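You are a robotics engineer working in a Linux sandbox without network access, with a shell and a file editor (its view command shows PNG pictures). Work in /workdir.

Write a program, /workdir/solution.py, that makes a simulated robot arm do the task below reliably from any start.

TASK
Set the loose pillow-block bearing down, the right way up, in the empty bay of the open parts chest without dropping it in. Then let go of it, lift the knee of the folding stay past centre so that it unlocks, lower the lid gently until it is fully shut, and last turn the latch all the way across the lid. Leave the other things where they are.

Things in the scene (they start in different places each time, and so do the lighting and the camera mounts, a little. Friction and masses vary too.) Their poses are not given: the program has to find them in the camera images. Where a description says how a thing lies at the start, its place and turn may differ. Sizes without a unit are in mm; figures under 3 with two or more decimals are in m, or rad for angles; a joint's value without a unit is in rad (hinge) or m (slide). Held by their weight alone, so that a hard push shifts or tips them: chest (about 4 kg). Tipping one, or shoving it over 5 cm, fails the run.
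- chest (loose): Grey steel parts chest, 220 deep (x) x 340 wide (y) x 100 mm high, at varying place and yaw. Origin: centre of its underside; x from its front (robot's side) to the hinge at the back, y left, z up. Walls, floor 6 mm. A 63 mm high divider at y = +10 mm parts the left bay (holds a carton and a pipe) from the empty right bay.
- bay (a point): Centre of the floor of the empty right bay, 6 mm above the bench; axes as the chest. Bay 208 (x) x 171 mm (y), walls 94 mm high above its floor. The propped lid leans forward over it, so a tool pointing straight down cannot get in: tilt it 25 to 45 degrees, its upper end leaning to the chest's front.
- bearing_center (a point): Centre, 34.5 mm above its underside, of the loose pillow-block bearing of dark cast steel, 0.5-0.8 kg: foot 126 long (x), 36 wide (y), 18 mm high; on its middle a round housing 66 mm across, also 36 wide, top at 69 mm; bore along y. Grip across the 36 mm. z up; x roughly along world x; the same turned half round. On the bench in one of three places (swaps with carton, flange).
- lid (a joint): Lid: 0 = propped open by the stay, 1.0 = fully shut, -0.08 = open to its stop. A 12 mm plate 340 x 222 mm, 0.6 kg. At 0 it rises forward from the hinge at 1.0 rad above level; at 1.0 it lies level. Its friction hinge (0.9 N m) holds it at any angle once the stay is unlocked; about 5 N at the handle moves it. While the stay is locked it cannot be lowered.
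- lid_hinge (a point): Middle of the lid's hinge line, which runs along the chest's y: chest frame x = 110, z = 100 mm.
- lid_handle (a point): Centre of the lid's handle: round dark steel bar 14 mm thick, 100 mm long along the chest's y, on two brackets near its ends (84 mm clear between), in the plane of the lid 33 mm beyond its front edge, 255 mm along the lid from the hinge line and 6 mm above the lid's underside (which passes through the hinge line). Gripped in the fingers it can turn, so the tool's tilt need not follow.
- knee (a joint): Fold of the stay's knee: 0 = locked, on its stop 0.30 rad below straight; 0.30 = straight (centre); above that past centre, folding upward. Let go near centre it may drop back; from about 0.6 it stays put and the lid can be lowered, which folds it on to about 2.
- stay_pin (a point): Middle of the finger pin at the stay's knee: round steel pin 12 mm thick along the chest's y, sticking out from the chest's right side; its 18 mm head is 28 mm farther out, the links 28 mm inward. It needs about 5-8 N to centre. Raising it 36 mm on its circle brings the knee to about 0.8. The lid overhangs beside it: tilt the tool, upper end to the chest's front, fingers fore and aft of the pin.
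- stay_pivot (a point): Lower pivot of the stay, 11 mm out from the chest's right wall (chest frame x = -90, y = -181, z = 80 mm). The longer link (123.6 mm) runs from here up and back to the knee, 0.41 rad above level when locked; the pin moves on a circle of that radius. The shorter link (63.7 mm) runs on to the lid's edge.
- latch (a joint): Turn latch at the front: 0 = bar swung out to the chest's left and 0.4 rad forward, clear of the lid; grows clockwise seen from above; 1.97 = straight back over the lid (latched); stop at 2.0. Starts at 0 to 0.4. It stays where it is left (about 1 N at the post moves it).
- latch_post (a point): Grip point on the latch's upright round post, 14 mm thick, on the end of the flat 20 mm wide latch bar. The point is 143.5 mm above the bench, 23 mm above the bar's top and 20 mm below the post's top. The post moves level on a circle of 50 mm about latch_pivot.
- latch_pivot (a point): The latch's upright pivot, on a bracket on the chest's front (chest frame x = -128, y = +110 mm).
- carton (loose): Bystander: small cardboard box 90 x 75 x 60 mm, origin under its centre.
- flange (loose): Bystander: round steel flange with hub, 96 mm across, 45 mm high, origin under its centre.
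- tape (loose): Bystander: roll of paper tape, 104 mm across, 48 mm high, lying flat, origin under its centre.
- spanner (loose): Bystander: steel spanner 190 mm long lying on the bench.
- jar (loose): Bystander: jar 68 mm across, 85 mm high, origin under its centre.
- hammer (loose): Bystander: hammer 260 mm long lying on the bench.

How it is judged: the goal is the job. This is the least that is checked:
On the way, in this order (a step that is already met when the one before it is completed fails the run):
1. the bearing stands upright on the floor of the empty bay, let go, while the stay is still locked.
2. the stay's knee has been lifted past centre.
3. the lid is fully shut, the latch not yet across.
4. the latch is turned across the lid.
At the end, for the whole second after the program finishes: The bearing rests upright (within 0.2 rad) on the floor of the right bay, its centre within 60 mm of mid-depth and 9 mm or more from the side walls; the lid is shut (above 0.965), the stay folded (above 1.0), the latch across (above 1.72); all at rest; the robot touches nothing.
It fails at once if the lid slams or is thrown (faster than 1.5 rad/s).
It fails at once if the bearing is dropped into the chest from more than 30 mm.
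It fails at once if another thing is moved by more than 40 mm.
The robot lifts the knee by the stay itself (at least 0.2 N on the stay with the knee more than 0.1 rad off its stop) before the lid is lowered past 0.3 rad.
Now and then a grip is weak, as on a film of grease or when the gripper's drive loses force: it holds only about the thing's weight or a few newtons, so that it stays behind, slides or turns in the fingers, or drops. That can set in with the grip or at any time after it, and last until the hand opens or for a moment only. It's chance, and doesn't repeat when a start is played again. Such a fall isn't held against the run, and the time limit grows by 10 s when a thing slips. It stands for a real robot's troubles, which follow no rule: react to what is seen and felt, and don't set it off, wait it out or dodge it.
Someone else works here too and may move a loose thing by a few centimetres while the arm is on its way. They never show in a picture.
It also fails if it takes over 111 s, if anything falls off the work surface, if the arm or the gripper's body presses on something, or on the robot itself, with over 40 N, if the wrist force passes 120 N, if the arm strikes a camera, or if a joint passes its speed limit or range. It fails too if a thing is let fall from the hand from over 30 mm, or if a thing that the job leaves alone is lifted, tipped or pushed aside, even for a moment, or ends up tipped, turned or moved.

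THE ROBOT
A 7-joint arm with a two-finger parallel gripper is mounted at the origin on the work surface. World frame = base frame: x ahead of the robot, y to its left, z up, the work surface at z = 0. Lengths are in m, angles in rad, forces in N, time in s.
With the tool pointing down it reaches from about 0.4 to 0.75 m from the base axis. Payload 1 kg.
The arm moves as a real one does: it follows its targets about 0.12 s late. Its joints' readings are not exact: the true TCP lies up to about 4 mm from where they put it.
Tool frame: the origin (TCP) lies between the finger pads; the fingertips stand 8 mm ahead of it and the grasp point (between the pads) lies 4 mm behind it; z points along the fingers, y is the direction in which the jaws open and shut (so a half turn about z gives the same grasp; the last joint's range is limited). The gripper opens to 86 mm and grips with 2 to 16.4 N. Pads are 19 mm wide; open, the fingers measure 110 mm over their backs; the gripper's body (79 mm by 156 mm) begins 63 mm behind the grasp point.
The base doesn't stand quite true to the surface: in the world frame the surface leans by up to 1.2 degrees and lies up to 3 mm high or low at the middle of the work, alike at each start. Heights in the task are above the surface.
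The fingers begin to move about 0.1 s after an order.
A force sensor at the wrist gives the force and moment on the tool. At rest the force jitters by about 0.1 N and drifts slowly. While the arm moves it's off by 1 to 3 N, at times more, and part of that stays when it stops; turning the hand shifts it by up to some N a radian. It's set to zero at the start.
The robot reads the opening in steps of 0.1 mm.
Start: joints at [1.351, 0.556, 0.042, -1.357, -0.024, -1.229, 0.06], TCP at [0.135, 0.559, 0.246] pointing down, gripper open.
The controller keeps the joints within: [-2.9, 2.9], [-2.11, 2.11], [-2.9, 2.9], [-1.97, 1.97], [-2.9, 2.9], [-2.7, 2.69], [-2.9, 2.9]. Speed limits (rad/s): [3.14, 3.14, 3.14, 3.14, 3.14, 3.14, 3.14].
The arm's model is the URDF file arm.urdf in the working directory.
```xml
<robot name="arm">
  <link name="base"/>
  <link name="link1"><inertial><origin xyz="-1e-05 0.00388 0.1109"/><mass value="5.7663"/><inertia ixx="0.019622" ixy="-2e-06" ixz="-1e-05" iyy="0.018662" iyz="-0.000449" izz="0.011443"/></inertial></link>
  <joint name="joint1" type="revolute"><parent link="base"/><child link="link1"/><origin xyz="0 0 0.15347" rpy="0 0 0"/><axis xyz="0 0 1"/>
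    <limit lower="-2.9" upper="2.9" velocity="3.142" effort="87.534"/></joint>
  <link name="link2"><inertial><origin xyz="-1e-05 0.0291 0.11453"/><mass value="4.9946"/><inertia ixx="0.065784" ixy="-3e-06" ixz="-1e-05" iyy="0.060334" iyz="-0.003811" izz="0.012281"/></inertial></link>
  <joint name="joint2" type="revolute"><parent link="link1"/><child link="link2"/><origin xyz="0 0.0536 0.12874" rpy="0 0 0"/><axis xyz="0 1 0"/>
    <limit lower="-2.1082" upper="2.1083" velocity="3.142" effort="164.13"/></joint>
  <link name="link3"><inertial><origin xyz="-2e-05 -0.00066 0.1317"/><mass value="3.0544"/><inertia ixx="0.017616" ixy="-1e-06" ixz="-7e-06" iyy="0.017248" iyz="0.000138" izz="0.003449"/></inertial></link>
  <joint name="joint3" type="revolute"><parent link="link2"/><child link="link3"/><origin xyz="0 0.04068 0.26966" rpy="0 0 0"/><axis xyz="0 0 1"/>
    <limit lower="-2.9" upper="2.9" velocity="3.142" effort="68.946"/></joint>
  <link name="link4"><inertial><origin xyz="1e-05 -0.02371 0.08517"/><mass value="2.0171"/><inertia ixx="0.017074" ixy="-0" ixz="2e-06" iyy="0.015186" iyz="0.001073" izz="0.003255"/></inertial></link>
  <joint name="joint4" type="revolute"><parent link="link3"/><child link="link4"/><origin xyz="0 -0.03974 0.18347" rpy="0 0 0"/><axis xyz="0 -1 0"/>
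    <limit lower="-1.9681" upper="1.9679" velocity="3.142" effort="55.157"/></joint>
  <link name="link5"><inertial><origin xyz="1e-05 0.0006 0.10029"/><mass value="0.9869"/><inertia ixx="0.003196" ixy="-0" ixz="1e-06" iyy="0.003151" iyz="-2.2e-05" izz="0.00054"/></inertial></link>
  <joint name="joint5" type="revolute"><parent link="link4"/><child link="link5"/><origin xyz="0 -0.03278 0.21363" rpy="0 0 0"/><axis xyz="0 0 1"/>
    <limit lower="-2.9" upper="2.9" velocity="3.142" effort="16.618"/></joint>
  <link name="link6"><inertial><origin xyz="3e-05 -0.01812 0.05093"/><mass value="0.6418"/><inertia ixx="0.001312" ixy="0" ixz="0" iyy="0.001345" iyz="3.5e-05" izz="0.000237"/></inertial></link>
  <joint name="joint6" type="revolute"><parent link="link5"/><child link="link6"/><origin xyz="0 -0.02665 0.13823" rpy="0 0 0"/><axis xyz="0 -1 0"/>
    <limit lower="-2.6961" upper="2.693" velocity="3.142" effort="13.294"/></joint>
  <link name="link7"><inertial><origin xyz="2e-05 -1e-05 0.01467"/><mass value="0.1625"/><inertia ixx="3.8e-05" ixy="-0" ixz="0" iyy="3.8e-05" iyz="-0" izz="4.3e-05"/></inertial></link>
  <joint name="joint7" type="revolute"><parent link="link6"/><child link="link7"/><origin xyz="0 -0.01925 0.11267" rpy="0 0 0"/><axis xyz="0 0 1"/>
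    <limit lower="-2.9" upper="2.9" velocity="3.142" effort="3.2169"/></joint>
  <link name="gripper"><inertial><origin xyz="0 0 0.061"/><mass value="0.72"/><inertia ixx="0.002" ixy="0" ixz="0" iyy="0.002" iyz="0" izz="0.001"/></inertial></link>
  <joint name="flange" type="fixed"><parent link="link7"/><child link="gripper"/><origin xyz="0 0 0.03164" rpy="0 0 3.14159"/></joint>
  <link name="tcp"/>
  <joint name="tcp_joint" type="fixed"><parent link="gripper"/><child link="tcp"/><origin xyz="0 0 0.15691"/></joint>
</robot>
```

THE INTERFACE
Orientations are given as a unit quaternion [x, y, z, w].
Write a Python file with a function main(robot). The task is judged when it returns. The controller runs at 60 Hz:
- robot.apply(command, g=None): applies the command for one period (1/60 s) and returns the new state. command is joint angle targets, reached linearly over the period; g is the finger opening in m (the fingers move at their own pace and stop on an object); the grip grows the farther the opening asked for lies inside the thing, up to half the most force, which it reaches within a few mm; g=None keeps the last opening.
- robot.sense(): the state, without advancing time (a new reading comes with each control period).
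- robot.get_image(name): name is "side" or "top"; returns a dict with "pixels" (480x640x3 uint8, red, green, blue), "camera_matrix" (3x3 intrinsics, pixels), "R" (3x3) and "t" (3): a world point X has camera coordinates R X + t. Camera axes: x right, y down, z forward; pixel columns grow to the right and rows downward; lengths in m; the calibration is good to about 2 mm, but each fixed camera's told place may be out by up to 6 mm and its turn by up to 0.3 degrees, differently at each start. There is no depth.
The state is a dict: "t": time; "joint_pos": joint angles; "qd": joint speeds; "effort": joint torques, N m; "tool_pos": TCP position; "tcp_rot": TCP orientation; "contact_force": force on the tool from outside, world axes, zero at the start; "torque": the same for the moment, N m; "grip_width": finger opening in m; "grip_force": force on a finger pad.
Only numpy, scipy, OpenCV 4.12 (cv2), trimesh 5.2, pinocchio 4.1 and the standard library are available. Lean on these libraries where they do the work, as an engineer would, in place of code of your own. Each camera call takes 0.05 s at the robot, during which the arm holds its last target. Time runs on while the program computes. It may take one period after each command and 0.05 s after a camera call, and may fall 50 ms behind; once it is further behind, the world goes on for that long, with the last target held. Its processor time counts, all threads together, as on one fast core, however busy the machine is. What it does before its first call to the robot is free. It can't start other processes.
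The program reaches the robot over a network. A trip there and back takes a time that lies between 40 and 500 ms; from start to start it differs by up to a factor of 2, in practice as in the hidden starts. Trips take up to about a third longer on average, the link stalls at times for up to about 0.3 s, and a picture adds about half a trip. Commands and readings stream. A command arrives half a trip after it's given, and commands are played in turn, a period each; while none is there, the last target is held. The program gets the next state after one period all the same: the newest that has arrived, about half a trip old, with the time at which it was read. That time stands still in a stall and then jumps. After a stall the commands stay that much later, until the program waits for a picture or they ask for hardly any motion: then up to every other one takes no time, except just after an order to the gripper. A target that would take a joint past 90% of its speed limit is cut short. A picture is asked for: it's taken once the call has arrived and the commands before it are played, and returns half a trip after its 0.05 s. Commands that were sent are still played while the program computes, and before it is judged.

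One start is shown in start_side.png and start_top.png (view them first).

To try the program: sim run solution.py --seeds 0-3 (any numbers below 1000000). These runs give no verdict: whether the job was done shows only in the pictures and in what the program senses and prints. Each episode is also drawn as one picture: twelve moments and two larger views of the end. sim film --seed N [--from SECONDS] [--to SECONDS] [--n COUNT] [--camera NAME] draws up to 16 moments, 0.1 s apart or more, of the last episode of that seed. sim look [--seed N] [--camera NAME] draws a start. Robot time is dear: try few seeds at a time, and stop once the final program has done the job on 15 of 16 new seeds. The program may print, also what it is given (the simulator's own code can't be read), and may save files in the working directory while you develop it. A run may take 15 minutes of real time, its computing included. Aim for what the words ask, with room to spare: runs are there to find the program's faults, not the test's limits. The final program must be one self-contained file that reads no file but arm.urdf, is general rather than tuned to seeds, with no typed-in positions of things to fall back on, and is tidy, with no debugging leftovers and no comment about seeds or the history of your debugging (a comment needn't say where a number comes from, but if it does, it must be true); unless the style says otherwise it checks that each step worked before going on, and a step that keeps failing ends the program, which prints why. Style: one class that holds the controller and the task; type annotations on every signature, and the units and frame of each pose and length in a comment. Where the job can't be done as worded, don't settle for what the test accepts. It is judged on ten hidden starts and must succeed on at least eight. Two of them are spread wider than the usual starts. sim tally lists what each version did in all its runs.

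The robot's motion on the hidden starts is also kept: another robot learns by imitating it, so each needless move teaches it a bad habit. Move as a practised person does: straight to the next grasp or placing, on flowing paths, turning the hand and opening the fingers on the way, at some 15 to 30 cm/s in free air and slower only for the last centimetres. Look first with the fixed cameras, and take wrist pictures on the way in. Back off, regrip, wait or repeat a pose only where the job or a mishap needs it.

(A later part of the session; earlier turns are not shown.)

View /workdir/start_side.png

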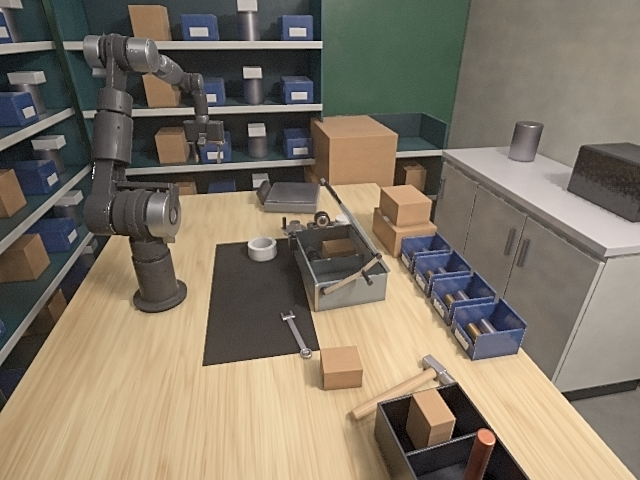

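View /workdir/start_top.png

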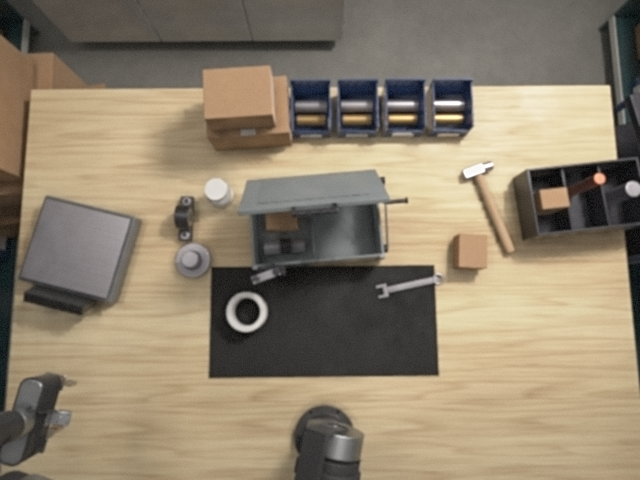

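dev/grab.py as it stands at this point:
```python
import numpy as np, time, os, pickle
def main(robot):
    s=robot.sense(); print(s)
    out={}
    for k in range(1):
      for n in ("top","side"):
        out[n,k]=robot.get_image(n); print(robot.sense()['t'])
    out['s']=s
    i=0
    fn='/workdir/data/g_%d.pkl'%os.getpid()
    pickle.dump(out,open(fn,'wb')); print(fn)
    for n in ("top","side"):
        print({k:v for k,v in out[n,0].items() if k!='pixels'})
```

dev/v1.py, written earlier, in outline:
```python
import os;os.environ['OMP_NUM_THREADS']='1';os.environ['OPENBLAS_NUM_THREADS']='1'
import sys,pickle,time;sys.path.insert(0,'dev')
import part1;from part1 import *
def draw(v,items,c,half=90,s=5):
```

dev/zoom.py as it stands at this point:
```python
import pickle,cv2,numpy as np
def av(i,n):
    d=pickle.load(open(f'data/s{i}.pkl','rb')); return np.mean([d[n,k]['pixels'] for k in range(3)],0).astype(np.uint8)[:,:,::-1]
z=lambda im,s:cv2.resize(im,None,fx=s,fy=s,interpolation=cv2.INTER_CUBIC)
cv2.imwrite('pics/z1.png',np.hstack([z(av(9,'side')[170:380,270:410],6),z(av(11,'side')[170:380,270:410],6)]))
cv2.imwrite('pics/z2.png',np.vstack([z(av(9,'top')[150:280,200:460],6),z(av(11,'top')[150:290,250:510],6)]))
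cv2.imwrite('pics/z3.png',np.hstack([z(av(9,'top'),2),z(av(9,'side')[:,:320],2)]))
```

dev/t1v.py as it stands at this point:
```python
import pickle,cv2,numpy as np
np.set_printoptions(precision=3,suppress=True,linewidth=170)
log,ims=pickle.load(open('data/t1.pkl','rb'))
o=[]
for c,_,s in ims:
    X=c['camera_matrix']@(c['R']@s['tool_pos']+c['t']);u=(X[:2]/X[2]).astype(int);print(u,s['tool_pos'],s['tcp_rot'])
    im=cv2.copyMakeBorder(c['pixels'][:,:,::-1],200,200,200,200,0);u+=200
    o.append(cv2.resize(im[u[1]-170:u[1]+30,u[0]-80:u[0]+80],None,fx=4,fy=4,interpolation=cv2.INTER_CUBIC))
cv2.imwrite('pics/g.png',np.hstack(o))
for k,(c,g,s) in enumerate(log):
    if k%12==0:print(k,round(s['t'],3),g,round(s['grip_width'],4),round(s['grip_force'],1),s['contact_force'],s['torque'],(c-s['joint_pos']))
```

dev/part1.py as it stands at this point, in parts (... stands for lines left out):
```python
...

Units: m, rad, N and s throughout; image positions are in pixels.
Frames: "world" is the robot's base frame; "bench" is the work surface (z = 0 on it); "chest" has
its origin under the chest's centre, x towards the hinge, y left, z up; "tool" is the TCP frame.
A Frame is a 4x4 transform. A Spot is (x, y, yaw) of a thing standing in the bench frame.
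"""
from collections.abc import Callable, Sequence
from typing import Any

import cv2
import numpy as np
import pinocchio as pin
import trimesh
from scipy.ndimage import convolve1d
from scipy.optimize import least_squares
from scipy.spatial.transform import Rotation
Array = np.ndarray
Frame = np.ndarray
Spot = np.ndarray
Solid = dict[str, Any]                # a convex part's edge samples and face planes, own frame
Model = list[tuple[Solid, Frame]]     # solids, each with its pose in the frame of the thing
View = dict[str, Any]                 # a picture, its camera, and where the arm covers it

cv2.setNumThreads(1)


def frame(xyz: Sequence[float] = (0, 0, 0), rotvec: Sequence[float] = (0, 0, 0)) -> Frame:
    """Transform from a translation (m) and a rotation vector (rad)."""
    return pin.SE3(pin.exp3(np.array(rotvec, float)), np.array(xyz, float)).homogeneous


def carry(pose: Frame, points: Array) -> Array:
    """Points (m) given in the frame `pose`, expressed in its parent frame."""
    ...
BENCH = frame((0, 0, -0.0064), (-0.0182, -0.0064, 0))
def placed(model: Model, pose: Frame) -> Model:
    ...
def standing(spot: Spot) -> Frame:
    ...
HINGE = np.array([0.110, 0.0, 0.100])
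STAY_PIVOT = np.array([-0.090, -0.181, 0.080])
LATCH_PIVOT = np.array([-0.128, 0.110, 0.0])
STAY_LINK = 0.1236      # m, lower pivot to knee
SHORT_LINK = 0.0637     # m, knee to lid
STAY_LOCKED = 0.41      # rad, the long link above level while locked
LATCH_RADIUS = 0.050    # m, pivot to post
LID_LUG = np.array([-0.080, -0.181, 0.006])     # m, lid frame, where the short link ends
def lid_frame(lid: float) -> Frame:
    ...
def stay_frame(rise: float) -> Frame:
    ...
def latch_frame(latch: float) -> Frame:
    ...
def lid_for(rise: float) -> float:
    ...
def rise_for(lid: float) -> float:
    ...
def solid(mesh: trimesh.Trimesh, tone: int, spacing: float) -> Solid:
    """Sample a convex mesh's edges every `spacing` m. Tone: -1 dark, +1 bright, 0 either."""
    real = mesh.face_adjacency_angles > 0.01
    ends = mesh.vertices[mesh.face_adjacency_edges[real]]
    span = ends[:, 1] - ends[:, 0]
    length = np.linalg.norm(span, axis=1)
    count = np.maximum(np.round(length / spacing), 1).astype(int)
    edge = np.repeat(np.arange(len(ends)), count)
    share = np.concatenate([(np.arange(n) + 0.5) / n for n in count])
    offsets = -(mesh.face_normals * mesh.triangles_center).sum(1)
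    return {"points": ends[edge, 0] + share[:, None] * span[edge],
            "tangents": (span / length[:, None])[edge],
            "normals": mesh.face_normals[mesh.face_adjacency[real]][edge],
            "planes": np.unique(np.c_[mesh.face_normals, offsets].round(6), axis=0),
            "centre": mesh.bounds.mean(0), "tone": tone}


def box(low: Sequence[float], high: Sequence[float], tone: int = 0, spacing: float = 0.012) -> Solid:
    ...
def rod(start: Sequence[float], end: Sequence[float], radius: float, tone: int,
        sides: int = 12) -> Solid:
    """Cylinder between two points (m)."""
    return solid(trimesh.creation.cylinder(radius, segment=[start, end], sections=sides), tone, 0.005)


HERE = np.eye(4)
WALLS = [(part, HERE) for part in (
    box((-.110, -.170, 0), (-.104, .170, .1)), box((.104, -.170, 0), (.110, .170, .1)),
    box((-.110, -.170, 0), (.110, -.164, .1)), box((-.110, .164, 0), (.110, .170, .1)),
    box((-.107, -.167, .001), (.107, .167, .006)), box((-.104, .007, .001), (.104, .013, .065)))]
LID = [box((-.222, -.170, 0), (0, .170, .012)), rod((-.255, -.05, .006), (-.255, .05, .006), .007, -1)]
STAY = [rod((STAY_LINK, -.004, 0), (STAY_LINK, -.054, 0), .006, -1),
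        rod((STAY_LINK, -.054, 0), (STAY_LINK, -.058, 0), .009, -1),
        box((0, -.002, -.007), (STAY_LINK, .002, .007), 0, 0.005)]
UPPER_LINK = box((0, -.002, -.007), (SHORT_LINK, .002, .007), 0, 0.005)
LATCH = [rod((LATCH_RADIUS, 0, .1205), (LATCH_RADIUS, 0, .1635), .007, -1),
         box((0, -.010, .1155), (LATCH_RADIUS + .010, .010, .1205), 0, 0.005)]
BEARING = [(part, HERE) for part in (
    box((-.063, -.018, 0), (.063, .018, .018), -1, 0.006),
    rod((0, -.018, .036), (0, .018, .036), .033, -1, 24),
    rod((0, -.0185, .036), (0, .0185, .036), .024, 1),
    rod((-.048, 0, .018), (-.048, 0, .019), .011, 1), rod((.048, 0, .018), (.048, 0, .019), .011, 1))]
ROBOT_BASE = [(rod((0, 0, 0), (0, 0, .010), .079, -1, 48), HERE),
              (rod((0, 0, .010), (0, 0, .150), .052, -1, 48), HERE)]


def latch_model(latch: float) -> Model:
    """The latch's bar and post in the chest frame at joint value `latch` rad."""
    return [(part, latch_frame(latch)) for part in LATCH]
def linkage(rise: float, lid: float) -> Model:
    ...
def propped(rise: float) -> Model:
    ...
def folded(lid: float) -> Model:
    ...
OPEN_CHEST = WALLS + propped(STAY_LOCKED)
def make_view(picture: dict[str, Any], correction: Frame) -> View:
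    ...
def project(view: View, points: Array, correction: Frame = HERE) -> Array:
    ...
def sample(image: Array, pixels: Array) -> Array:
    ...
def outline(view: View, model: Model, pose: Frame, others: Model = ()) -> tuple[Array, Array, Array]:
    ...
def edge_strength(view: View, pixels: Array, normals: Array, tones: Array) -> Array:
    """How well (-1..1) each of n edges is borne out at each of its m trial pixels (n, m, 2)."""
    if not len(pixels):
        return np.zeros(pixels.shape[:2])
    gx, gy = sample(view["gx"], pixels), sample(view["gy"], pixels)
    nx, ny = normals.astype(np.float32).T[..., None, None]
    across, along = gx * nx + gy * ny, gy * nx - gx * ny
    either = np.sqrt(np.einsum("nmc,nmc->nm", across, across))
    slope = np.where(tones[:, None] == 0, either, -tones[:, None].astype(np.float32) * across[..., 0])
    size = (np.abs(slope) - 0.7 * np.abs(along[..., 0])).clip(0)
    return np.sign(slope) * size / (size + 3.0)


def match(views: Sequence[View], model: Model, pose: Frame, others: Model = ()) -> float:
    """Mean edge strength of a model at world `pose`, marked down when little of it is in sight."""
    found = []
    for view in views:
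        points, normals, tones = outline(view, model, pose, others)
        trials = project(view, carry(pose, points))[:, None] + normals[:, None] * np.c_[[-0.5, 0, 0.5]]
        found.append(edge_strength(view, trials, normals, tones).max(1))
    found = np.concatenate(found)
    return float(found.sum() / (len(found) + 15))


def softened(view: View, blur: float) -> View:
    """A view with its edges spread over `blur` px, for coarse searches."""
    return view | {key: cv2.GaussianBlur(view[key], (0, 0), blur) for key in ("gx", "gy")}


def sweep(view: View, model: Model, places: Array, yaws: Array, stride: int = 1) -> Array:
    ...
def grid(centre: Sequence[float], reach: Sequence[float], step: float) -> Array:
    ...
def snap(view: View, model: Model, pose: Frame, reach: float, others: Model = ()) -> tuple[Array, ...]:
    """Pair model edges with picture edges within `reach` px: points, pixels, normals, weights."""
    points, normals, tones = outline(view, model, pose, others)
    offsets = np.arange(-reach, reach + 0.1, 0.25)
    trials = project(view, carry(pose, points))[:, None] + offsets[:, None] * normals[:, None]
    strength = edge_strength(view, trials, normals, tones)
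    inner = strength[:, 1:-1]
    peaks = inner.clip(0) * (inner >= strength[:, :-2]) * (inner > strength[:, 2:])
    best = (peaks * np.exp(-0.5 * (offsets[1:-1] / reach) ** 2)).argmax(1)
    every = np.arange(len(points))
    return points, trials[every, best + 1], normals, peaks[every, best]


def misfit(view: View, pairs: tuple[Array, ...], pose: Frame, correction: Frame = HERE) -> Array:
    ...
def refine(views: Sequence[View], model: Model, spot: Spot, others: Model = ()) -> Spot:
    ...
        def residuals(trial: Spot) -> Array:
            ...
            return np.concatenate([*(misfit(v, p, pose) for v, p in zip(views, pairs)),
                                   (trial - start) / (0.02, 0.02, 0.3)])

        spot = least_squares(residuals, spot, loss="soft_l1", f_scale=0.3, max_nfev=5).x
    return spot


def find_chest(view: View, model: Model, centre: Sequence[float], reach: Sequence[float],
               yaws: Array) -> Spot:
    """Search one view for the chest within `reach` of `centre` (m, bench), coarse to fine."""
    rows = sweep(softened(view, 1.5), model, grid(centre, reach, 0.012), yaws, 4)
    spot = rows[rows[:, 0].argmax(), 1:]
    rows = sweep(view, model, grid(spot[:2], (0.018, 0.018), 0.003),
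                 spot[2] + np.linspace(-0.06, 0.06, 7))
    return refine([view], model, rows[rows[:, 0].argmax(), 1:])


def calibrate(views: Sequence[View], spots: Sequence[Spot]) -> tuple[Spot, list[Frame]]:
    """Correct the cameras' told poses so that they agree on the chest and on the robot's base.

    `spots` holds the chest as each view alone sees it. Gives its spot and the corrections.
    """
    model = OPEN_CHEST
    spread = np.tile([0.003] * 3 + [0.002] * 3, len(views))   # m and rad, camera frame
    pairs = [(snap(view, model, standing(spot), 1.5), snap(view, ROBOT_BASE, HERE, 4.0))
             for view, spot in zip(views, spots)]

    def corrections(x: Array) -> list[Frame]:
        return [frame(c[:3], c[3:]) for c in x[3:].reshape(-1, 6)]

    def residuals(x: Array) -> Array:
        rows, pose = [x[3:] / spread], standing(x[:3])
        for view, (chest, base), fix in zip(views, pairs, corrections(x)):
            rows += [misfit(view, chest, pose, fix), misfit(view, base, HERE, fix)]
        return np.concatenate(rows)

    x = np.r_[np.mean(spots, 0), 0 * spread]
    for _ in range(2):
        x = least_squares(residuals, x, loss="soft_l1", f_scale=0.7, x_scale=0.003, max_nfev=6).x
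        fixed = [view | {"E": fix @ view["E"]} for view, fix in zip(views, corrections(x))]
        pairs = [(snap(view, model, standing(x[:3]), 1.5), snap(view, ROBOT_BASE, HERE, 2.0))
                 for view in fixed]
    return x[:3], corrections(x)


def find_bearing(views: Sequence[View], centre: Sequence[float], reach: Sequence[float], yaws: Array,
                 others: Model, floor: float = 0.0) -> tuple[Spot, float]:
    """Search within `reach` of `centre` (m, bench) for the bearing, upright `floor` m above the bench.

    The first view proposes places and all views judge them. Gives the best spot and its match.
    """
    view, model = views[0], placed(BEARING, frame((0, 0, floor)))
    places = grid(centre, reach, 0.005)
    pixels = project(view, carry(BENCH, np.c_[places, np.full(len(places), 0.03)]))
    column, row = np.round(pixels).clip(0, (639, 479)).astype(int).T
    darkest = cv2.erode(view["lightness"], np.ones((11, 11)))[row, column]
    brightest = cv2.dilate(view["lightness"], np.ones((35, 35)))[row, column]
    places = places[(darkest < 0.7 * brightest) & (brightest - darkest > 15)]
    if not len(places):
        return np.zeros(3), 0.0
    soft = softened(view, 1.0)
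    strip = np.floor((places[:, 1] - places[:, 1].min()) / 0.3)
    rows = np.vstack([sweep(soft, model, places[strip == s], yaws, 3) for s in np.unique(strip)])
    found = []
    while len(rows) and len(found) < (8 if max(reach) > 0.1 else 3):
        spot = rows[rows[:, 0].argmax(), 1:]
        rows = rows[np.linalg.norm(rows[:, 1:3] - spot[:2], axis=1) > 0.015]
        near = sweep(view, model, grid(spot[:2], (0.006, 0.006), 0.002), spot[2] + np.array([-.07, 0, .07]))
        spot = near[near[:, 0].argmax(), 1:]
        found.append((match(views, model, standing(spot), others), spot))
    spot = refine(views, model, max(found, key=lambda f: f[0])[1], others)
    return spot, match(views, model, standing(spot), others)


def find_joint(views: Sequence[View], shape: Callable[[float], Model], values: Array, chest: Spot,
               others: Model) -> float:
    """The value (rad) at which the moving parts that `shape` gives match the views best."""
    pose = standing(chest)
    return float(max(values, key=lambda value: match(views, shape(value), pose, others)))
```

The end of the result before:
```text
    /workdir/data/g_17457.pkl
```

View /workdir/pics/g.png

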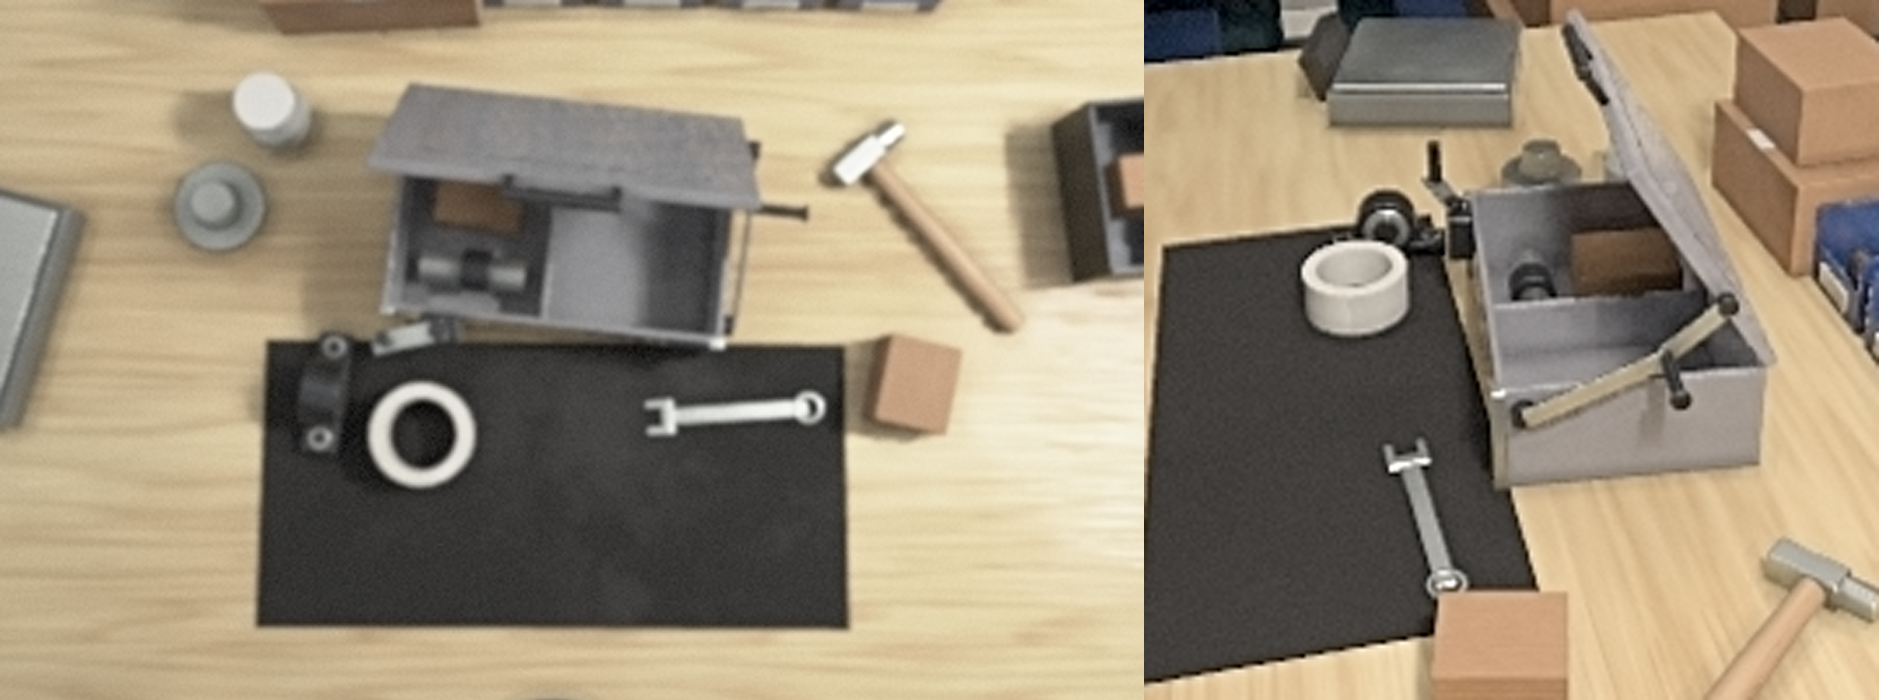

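```bash
cd /workdir; sim run dev/grab.py --seeds 18-47 > /tmp/g.txt; python - <<'E'
import re,os,pickle,cv2,numpy as np
t=open('/tmp/g.txt').read()
for s,f in zip(re.findall(r'^seed (\d+): ran',t,re.M),re.findall(r'/workdir/data/g_\d+.pkl',t)): os.rename(f,f'data/s{s}.pkl')
T=[]
for i in range(18,48):
    im=pickle.load(open(f'data/s{i}.pkl','rb'))['top',0]['pixels'][140:360,110:490,::-1].copy();cv2.putText(im,str(i),(3,18),0,.6,(0,0,255),2);T.append(im)
cv2.imwrite('pics/g.png',np.vstack([np.hstack(T[i:i+5]) for i in range(0,30,5)]))
E
```

View /workdir/pics/g.png

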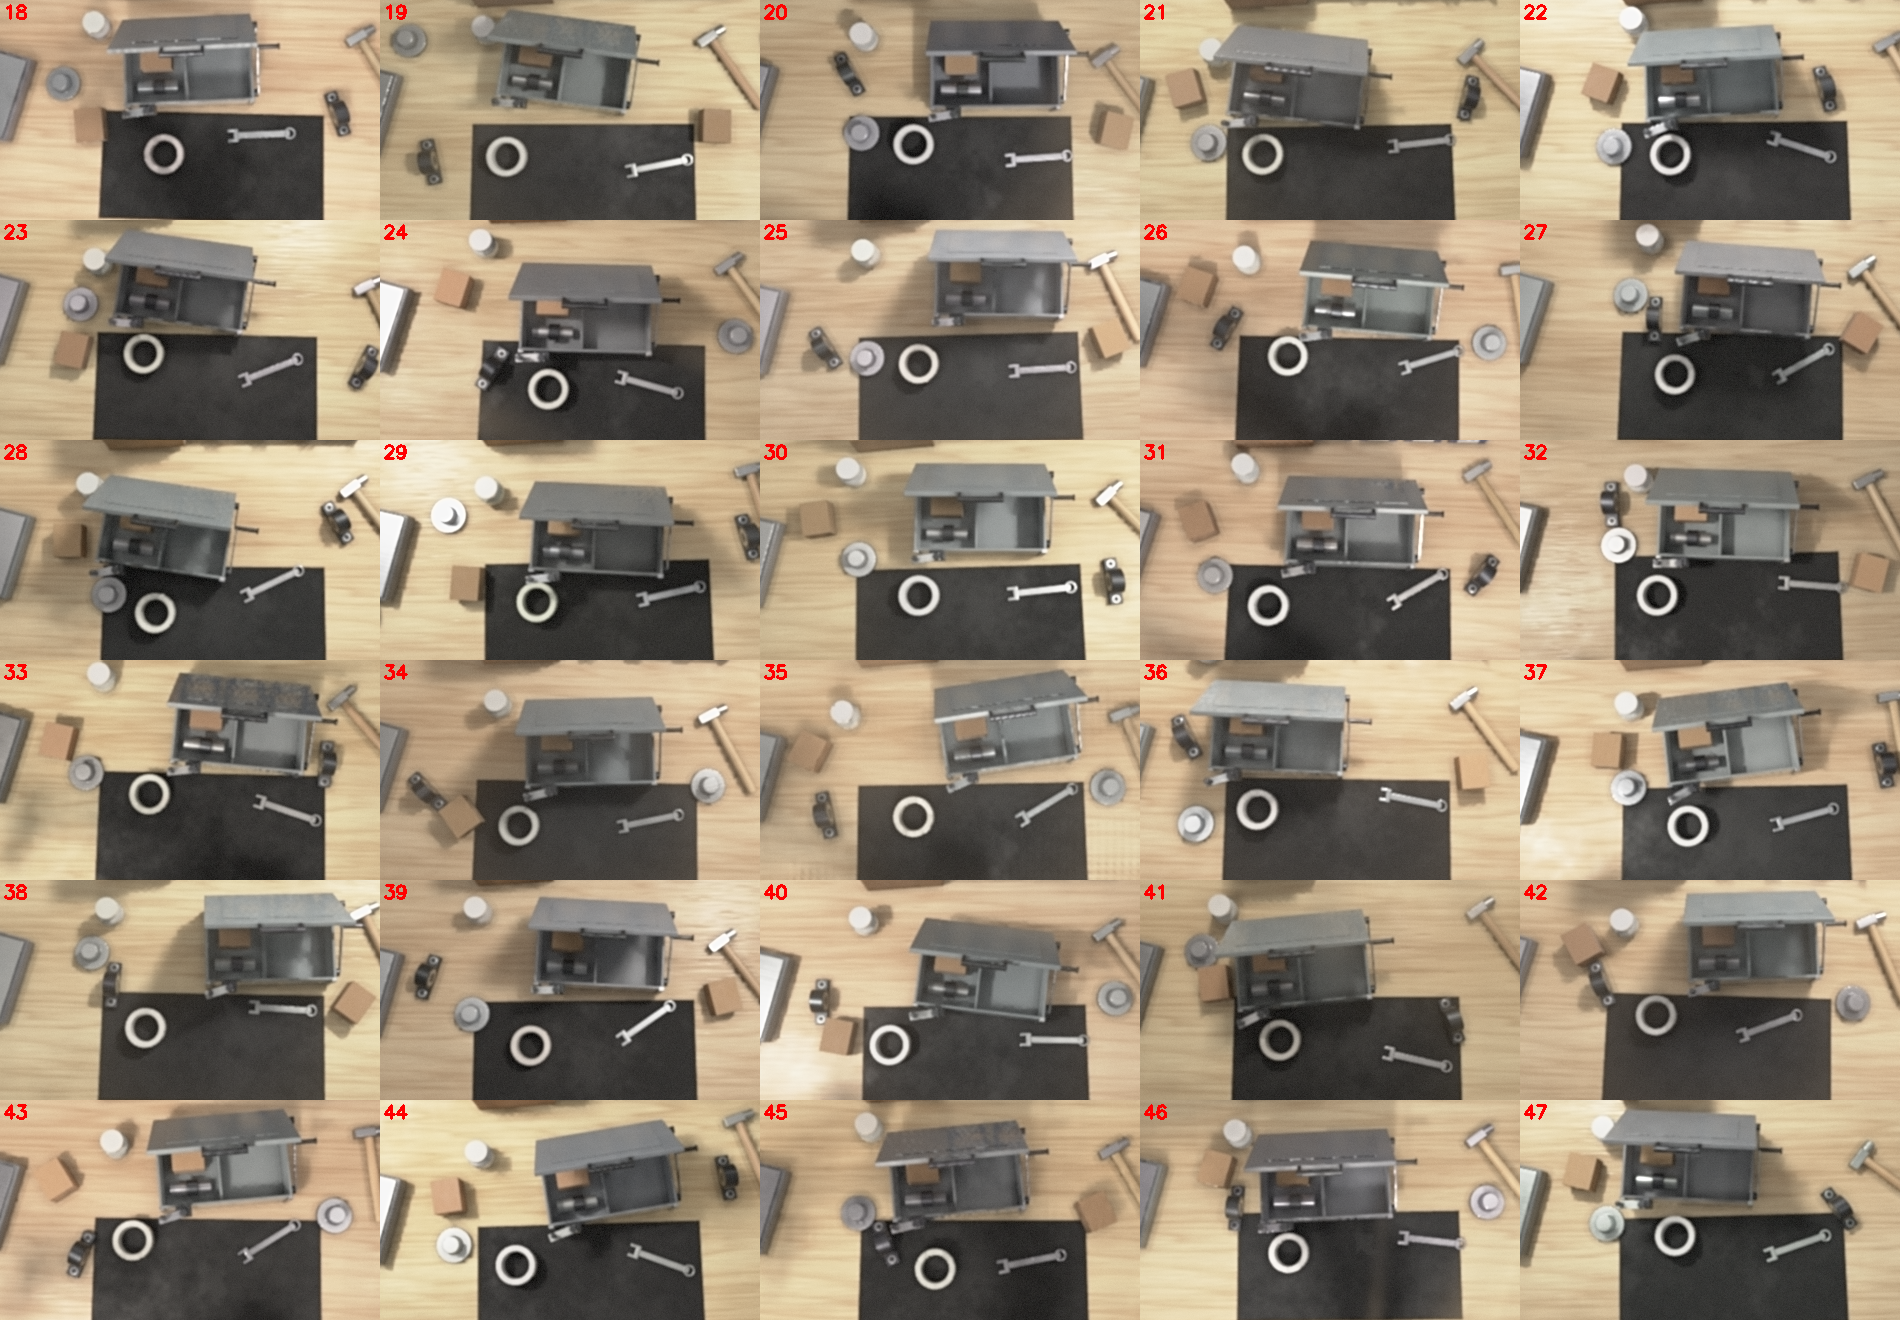

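```bash
cd /workdir; python - <<'E'
import pickle,cv2,numpy as np
C={12:(225,281),24:(222,288),41:(422,280),45:(236,283),27:(245,237),46:(205,249),47:(426,249),33:(437,245),7:(430,275),42:(192,245)}
R=[]
for i,(u,v) in C.items():
    d=pickle.load(open(f'data/s{i}.pkl','rb'));c=d['top',0];s=d['side',0]
    ray=c['R'].T@np.linalg.solve(c['camera_matrix'],[u,v,1]);e=-c['R'].T@c['t'];P=e+ray*(.03-e[2])/ray[2]
    X=s['camera_matrix']@(s['R']@P+s['t']);a,b=(X[:2]/X[2]).astype(int)
    z=lambda im:cv2.resize((255*(im[:,:,::-1]/255.)**.7).astype(np.uint8),None,fx=5,fy=5,interpolation=cv2.INTER_CUBIC)
    R.append(np.vstack([z(c['pixels'][v-35:v+35,u-35:u+35]),z(s['pixels'][b-30:b+30,a-35:a+35])]))
cv2.imwrite('pics/g.png',np.vstack([np.hstack(R[:5]),np.hstack(R[5:])]))
E
```

View /workdir/pics/g.png

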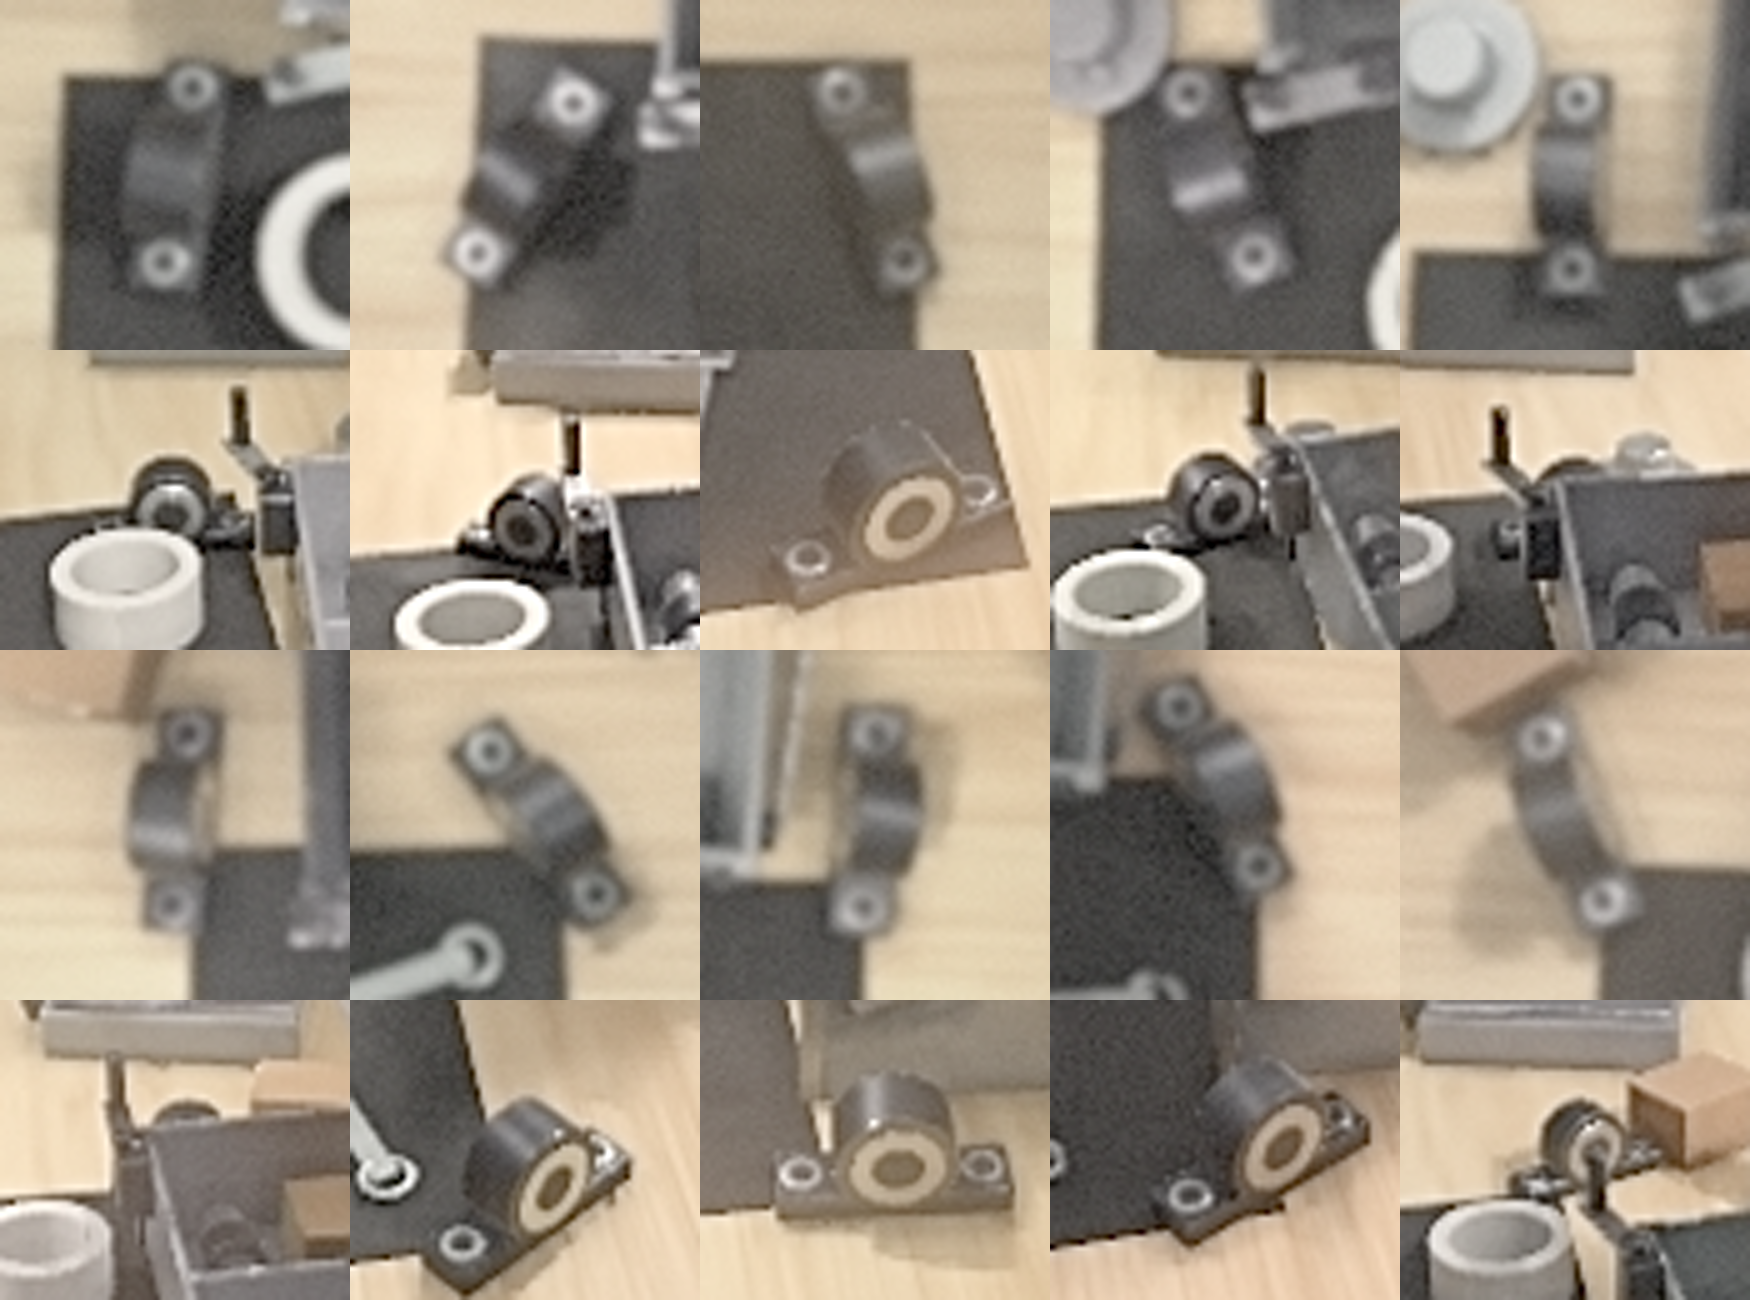

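```bash
cd /workdir; python - <<'E'
p=open('dev/part1.py').read()
a=p.index('BEARING = [');b=p.index('ROBOT_BASE =')
p=p[:a]+'''# The bearing's washers, ring and holes count most: unlike its outline they also show on a dark mat.
WASHER_X, WASHER_Z = 0.048, 0.019       # m, bearing frame
BEARING = [(part, HERE) for part in (
    box((-.063, -.018, 0), (.063, .018, .018), -1, 0.006),
    rod((0, -.018, .036), (0, .018, .036), .033, -1, 24),
    rod((0, -.0185, .036), (0, .0185, .036), .024, 2, 16), rod((0, -.019, .036), (0, .019, .036), .012, -2),
    *(rod((x, 0, .018), (x, 0, WASHER_Z), .0115, 3) for x in (-WASHER_X, WASHER_X)),
    *(rod((x, 0, .018), (x, 0, WASHER_Z + .0005), .0055, -3) for x in (-WASHER_X, WASHER_X)))]
'''+p[b:]
p=p.replace('''"""Sample a convex mesh's edges every `spacing` m. Tone: -1 dark, +1 bright, 0 either."""''','''"""Sample a convex mesh's edges every `spacing` m.

    Tone: negative for a dark part, positive for a bright one, 0 for either; its size is a weight.
    """''')
p=p.replace("-tones[:, None].astype(np.float32) * across","-np.sign(tones)[:, None].astype(np.float32) * across")
a=p.index('    found = []\n    for view in views');b=p.index('def softened')
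p=p[:a]+'''    total, weight = 0.0, 15.0
    for view in views:
        points, normals, tones = outline(view, model, pose, others)
        trials = project(view, carry(pose, points))[:, None] + normals[:, None] * np.c_[[-0.5, 0, 0.5]]
        total += np.abs(tones).clip(1) @ edge_strength(view, trials, normals, tones).max(1)
        weight += np.abs(tones).clip(1).sum()
    return float(total / weight)


'''+p[b:]
a=p.index('def softened');b=p.index('def snap')
p=p[:a]+'''def sweep(view: View, model: Model, spots: Array, stride: int = 1, others: Model = ()) -> tuple[float, Spot]:
    """The best score, and its spot, of a model tried at spots (n, 3) that differ little in yaw."""
    points, normals, tones = (a[::stride] for a in outline(view, model, standing(spots.mean(0)), others))
    camera = (view["K"] @ (view["E"] @ BENCH)[:3]).astype(np.float32)
    (px, py, pz), (x, y, yaw) = points.astype(np.float32).T[..., None], spots.astype(np.float32).T
    x, y = x + px * np.cos(yaw) - py * np.sin(yaw), y + px * np.sin(yaw) + py * np.cos(yaw)
    u, v, w = (row[0] * x + row[1] * y + (row[2] * pz + row[3]) for row in camera)
    weights = np.abs(tones).clip(1)
    scores = weights @ edge_strength(view, np.dstack([u / w, v / w]), normals, tones) / (weights.sum() + 15)
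    return float(scores.max()), spots[scores.argmax()]


def grid(centre: Spot, reach: Sequence[float], step: Sequence[float]) -> Array:
    """Spots (n, 3) within `reach` of `centre`, `step` apart (each as m, m, rad)."""
    axes = [c + s * np.arange(-round(r / s), round(r / s) + 1) for c, r, s in zip(centre, reach, step)]
    return np.stack(np.meshgrid(*axes), -1).reshape(-1, 3)


'''+p[b:]
p=p.replace("normals, peaks[every, best]","normals, peaks[every, best] * np.sqrt(np.abs(tones).clip(1))")
a=p.index('def find_chest');b=p.index('def calibrate')
p=p[:a]+'''def find_chest(view: View, model: Model, centre: Spot, reach: Sequence[float]) -> Spot:
    """Search one view for the chest within `reach` (m, m, rad) of `centre`, coarse to fine."""
    soft = view | {key: cv2.GaussianBlur(view[key], (0, 0), 1.5) for key in ("gx", "gy")}
    spots = grid(centre, reach, (0.012, 0.012, 0.08))
    _, spot = max((sweep(soft, model, spots[spots[:, 2] == yaw], 4) for yaw in np.unique(spots[:, 2])), key=first)
    _, spot = sweep(view, model, grid(spot, (0.018, 0.018, 0.06), (0.003, 0.003, 0.02)), 2)
    return refine([view], model, spot)


'''+p[b:]
a=p.index('def find_bearing');b=p.index('def find_joint')
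p=p[:a]+'''def find_washers(top: View, centre: Spot, reach: Sequence[float], height: float) -> Array:
    """Places (n, 2; m, bench), likeliest first, of what look like washers `height` m above the bench."""
    step = 0.002        # m per cell of the picture redrawn square to the bench
    rows = 2 * round(reach[1] / step) + 1
    cells = grid(centre, (*reach[:2], 0), (step, step, 1)).reshape(rows, -1, 3) * (1, 1, 0) + (0, 0, height)
    flat = sample(top["lightness"], project(top, carry(BENCH, cells)))
    radius = step * np.hypot(*np.mgrid[-7:8, -7:8])
    ring = cv2.GaussianBlur(np.float32((radius > 0.0055) & (radius < 0.0115)), (0, 0), 1.3)
    alike = cv2.matchTemplate(cv2.copyMakeBorder(flat, 7, 7, 7, 7, cv2.BORDER_REPLICATE), ring, cv2.TM_CCOEFF_NORMED)
    peaks = (alike == cv2.dilate(alike, np.ones((7, 7)))) & (alike > 0.3)
    return cells[peaks][np.argsort(-alike[peaks]), :2]


def find_bearing(views: Sequence[View], centre: Spot, reach: Sequence[float], others: Model,
                 floor: float = 0.0) -> tuple[float, Spot]:
    """Search within `reach` (m, m, rad) of `centre` for the bearing, upright `floor` m above the bench.

    Washers in the first view, the top one, propose spots; all views judge them. Gives match and spot.
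    """
    model, rough = placed(BEARING, frame((0, 0, floor))), [(0.0, centre)]
    washers = find_washers(views[0], centre, np.add(reach, WASHER_X), floor + WASHER_Z)
    for washer in washers[:10 if reach[0] > 0.1 else 4]:
        tried = []
        for yaws in np.array_split(grid(centre, (0, 0, reach[2]), (1, 1, 0.04))[:, 2], max(round(reach[2] / 0.25), 1)):
            ends = WASHER_X * np.c_[np.cos(yaws), np.sin(yaws)]
            spots = np.r_[np.c_[washer + ends, yaws], np.c_[washer - ends, yaws]]
            tried.append(sweep(views[0], model, spots))
        rough.append(max(tried, key=first))
    spots = [centre] + [spot for _, spot in sorted(rough[1:], key=first)[-4:]]
    if DEBUG: DEBUG.append([(match(views, model, standing(s), others),s) for _,s in rough[1:]])
    spot = refine(views, model, max(spots, key=lambda s: match(views, model, standing(s), others)), others)
    return match(views, model, standing(spot), others), spot


'''+p[b:]
p=p.replace("cv2.setNumThreads(1)\n","cv2.setNumThreads(1)\nfirst = itemgetter(0)\nDEBUG=[]\n").replace("from typing import","from operator import itemgetter\nfrom typing import")
open('dev/part1.py','w').write(p)
E
cat > dev/v4.py <<'E'
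from v1 import *
part1.DEBUG.append(0)
ims=[];FX=[];OUT={}
for i in range(48):
    V=load(i);m=OPEN_CHEST;t0=time.time()
    a=find_chest(V[0],m,np.array([.58,0,0]),(.18,.28,.48))
    b=find_chest(V[1],m,a,(.024,.024,0))
    s,fix=calibrate(V,[a,b])
    V=[v|{'E':f@v['E']} for v,f in zip(V,fix)];FX.append([pin.log6(f).vector for f in fix])
    C=standing(s);la=find_joint(V,latch_model,np.arange(-.04,.5,.04),s,placed(m,C));oth=placed(m+latch_model(la),C)
    t=time.time();sc,bs=find_bearing(V,np.array([.5,0,0]),(.26,.6,1.),oth);t1=time.time()
    D=part1.DEBUG[-1];far=max([x[0] for x in D if np.linalg.norm(x[1][:2]-bs[:2])>.02]+[0]);rank=[k for k,x in enumerate(D) if np.linalg.norm(x[1][:2]-bs[:2])<.01]
    rel=carry(np.linalg.inv(C),standing(bs)[:3,3]);OUT[i]=(s,bs,la,fix)
    print(i,s.round(3),round(match(V,m,C),2),'B',bs.round(3),'%.2f vs %.2f'%(sc,far),rank,'rel',rel[:2].round(3),round(bs[2]-s[2],2),'la %.2f'%la,round(t-t0,2),round(t1-t,2))
    ims.append(draw(V[0],[(BEARING,standing(bs),oth)],(*bs[:2],.03),29,4))
print(np.mean(FX,0),np.std(FX,0));pickle.dump(OUT,open('data/fits.pkl','wb'))
cv2.imwrite('pics/g.png',np.vstack([np.hstack(ims[i:i+8]) for i in range(0,48,8)]))
E
python dev/v4.py
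```

View /workdir/pics/g.png

```text
0 [ 0.591 -0.027 -0.045] 0.61 B [0.568 0.062 0.949] 0.17 vs 0.11 [2] rel [-0.027  0.088] 0.99 la 0.08 0.67 0.24
Traceback (most recent call last):
  File "/workdir/dev/v4.py", line 15, in <module>
    ims.append(draw(V[0],[(BEARING,standing(bs),oth)],(*bs[:2],.03),29,4))
               ~~~~^^^^^^^^^^^^^^^^^^^^^^^^^^^^^^^^^^^^^^^^^^^^^^^^^^^^^^
  File "/workdir/dev/v1.py", line 9, in draw
    for u,tt in zip(project(v,carry(p,P)),t): cv2.circle(im,tuple(((u+100.5)*s).astype(int)),1,[(0,0,255),(255,0,0),(0,255,0)][int(tt)],-1)
                                                                                               ~~~~~~~~~~~~~~~~~~~~~~~~~~~~~~~^^^^^^^^^
IndexError: list index out of range
```

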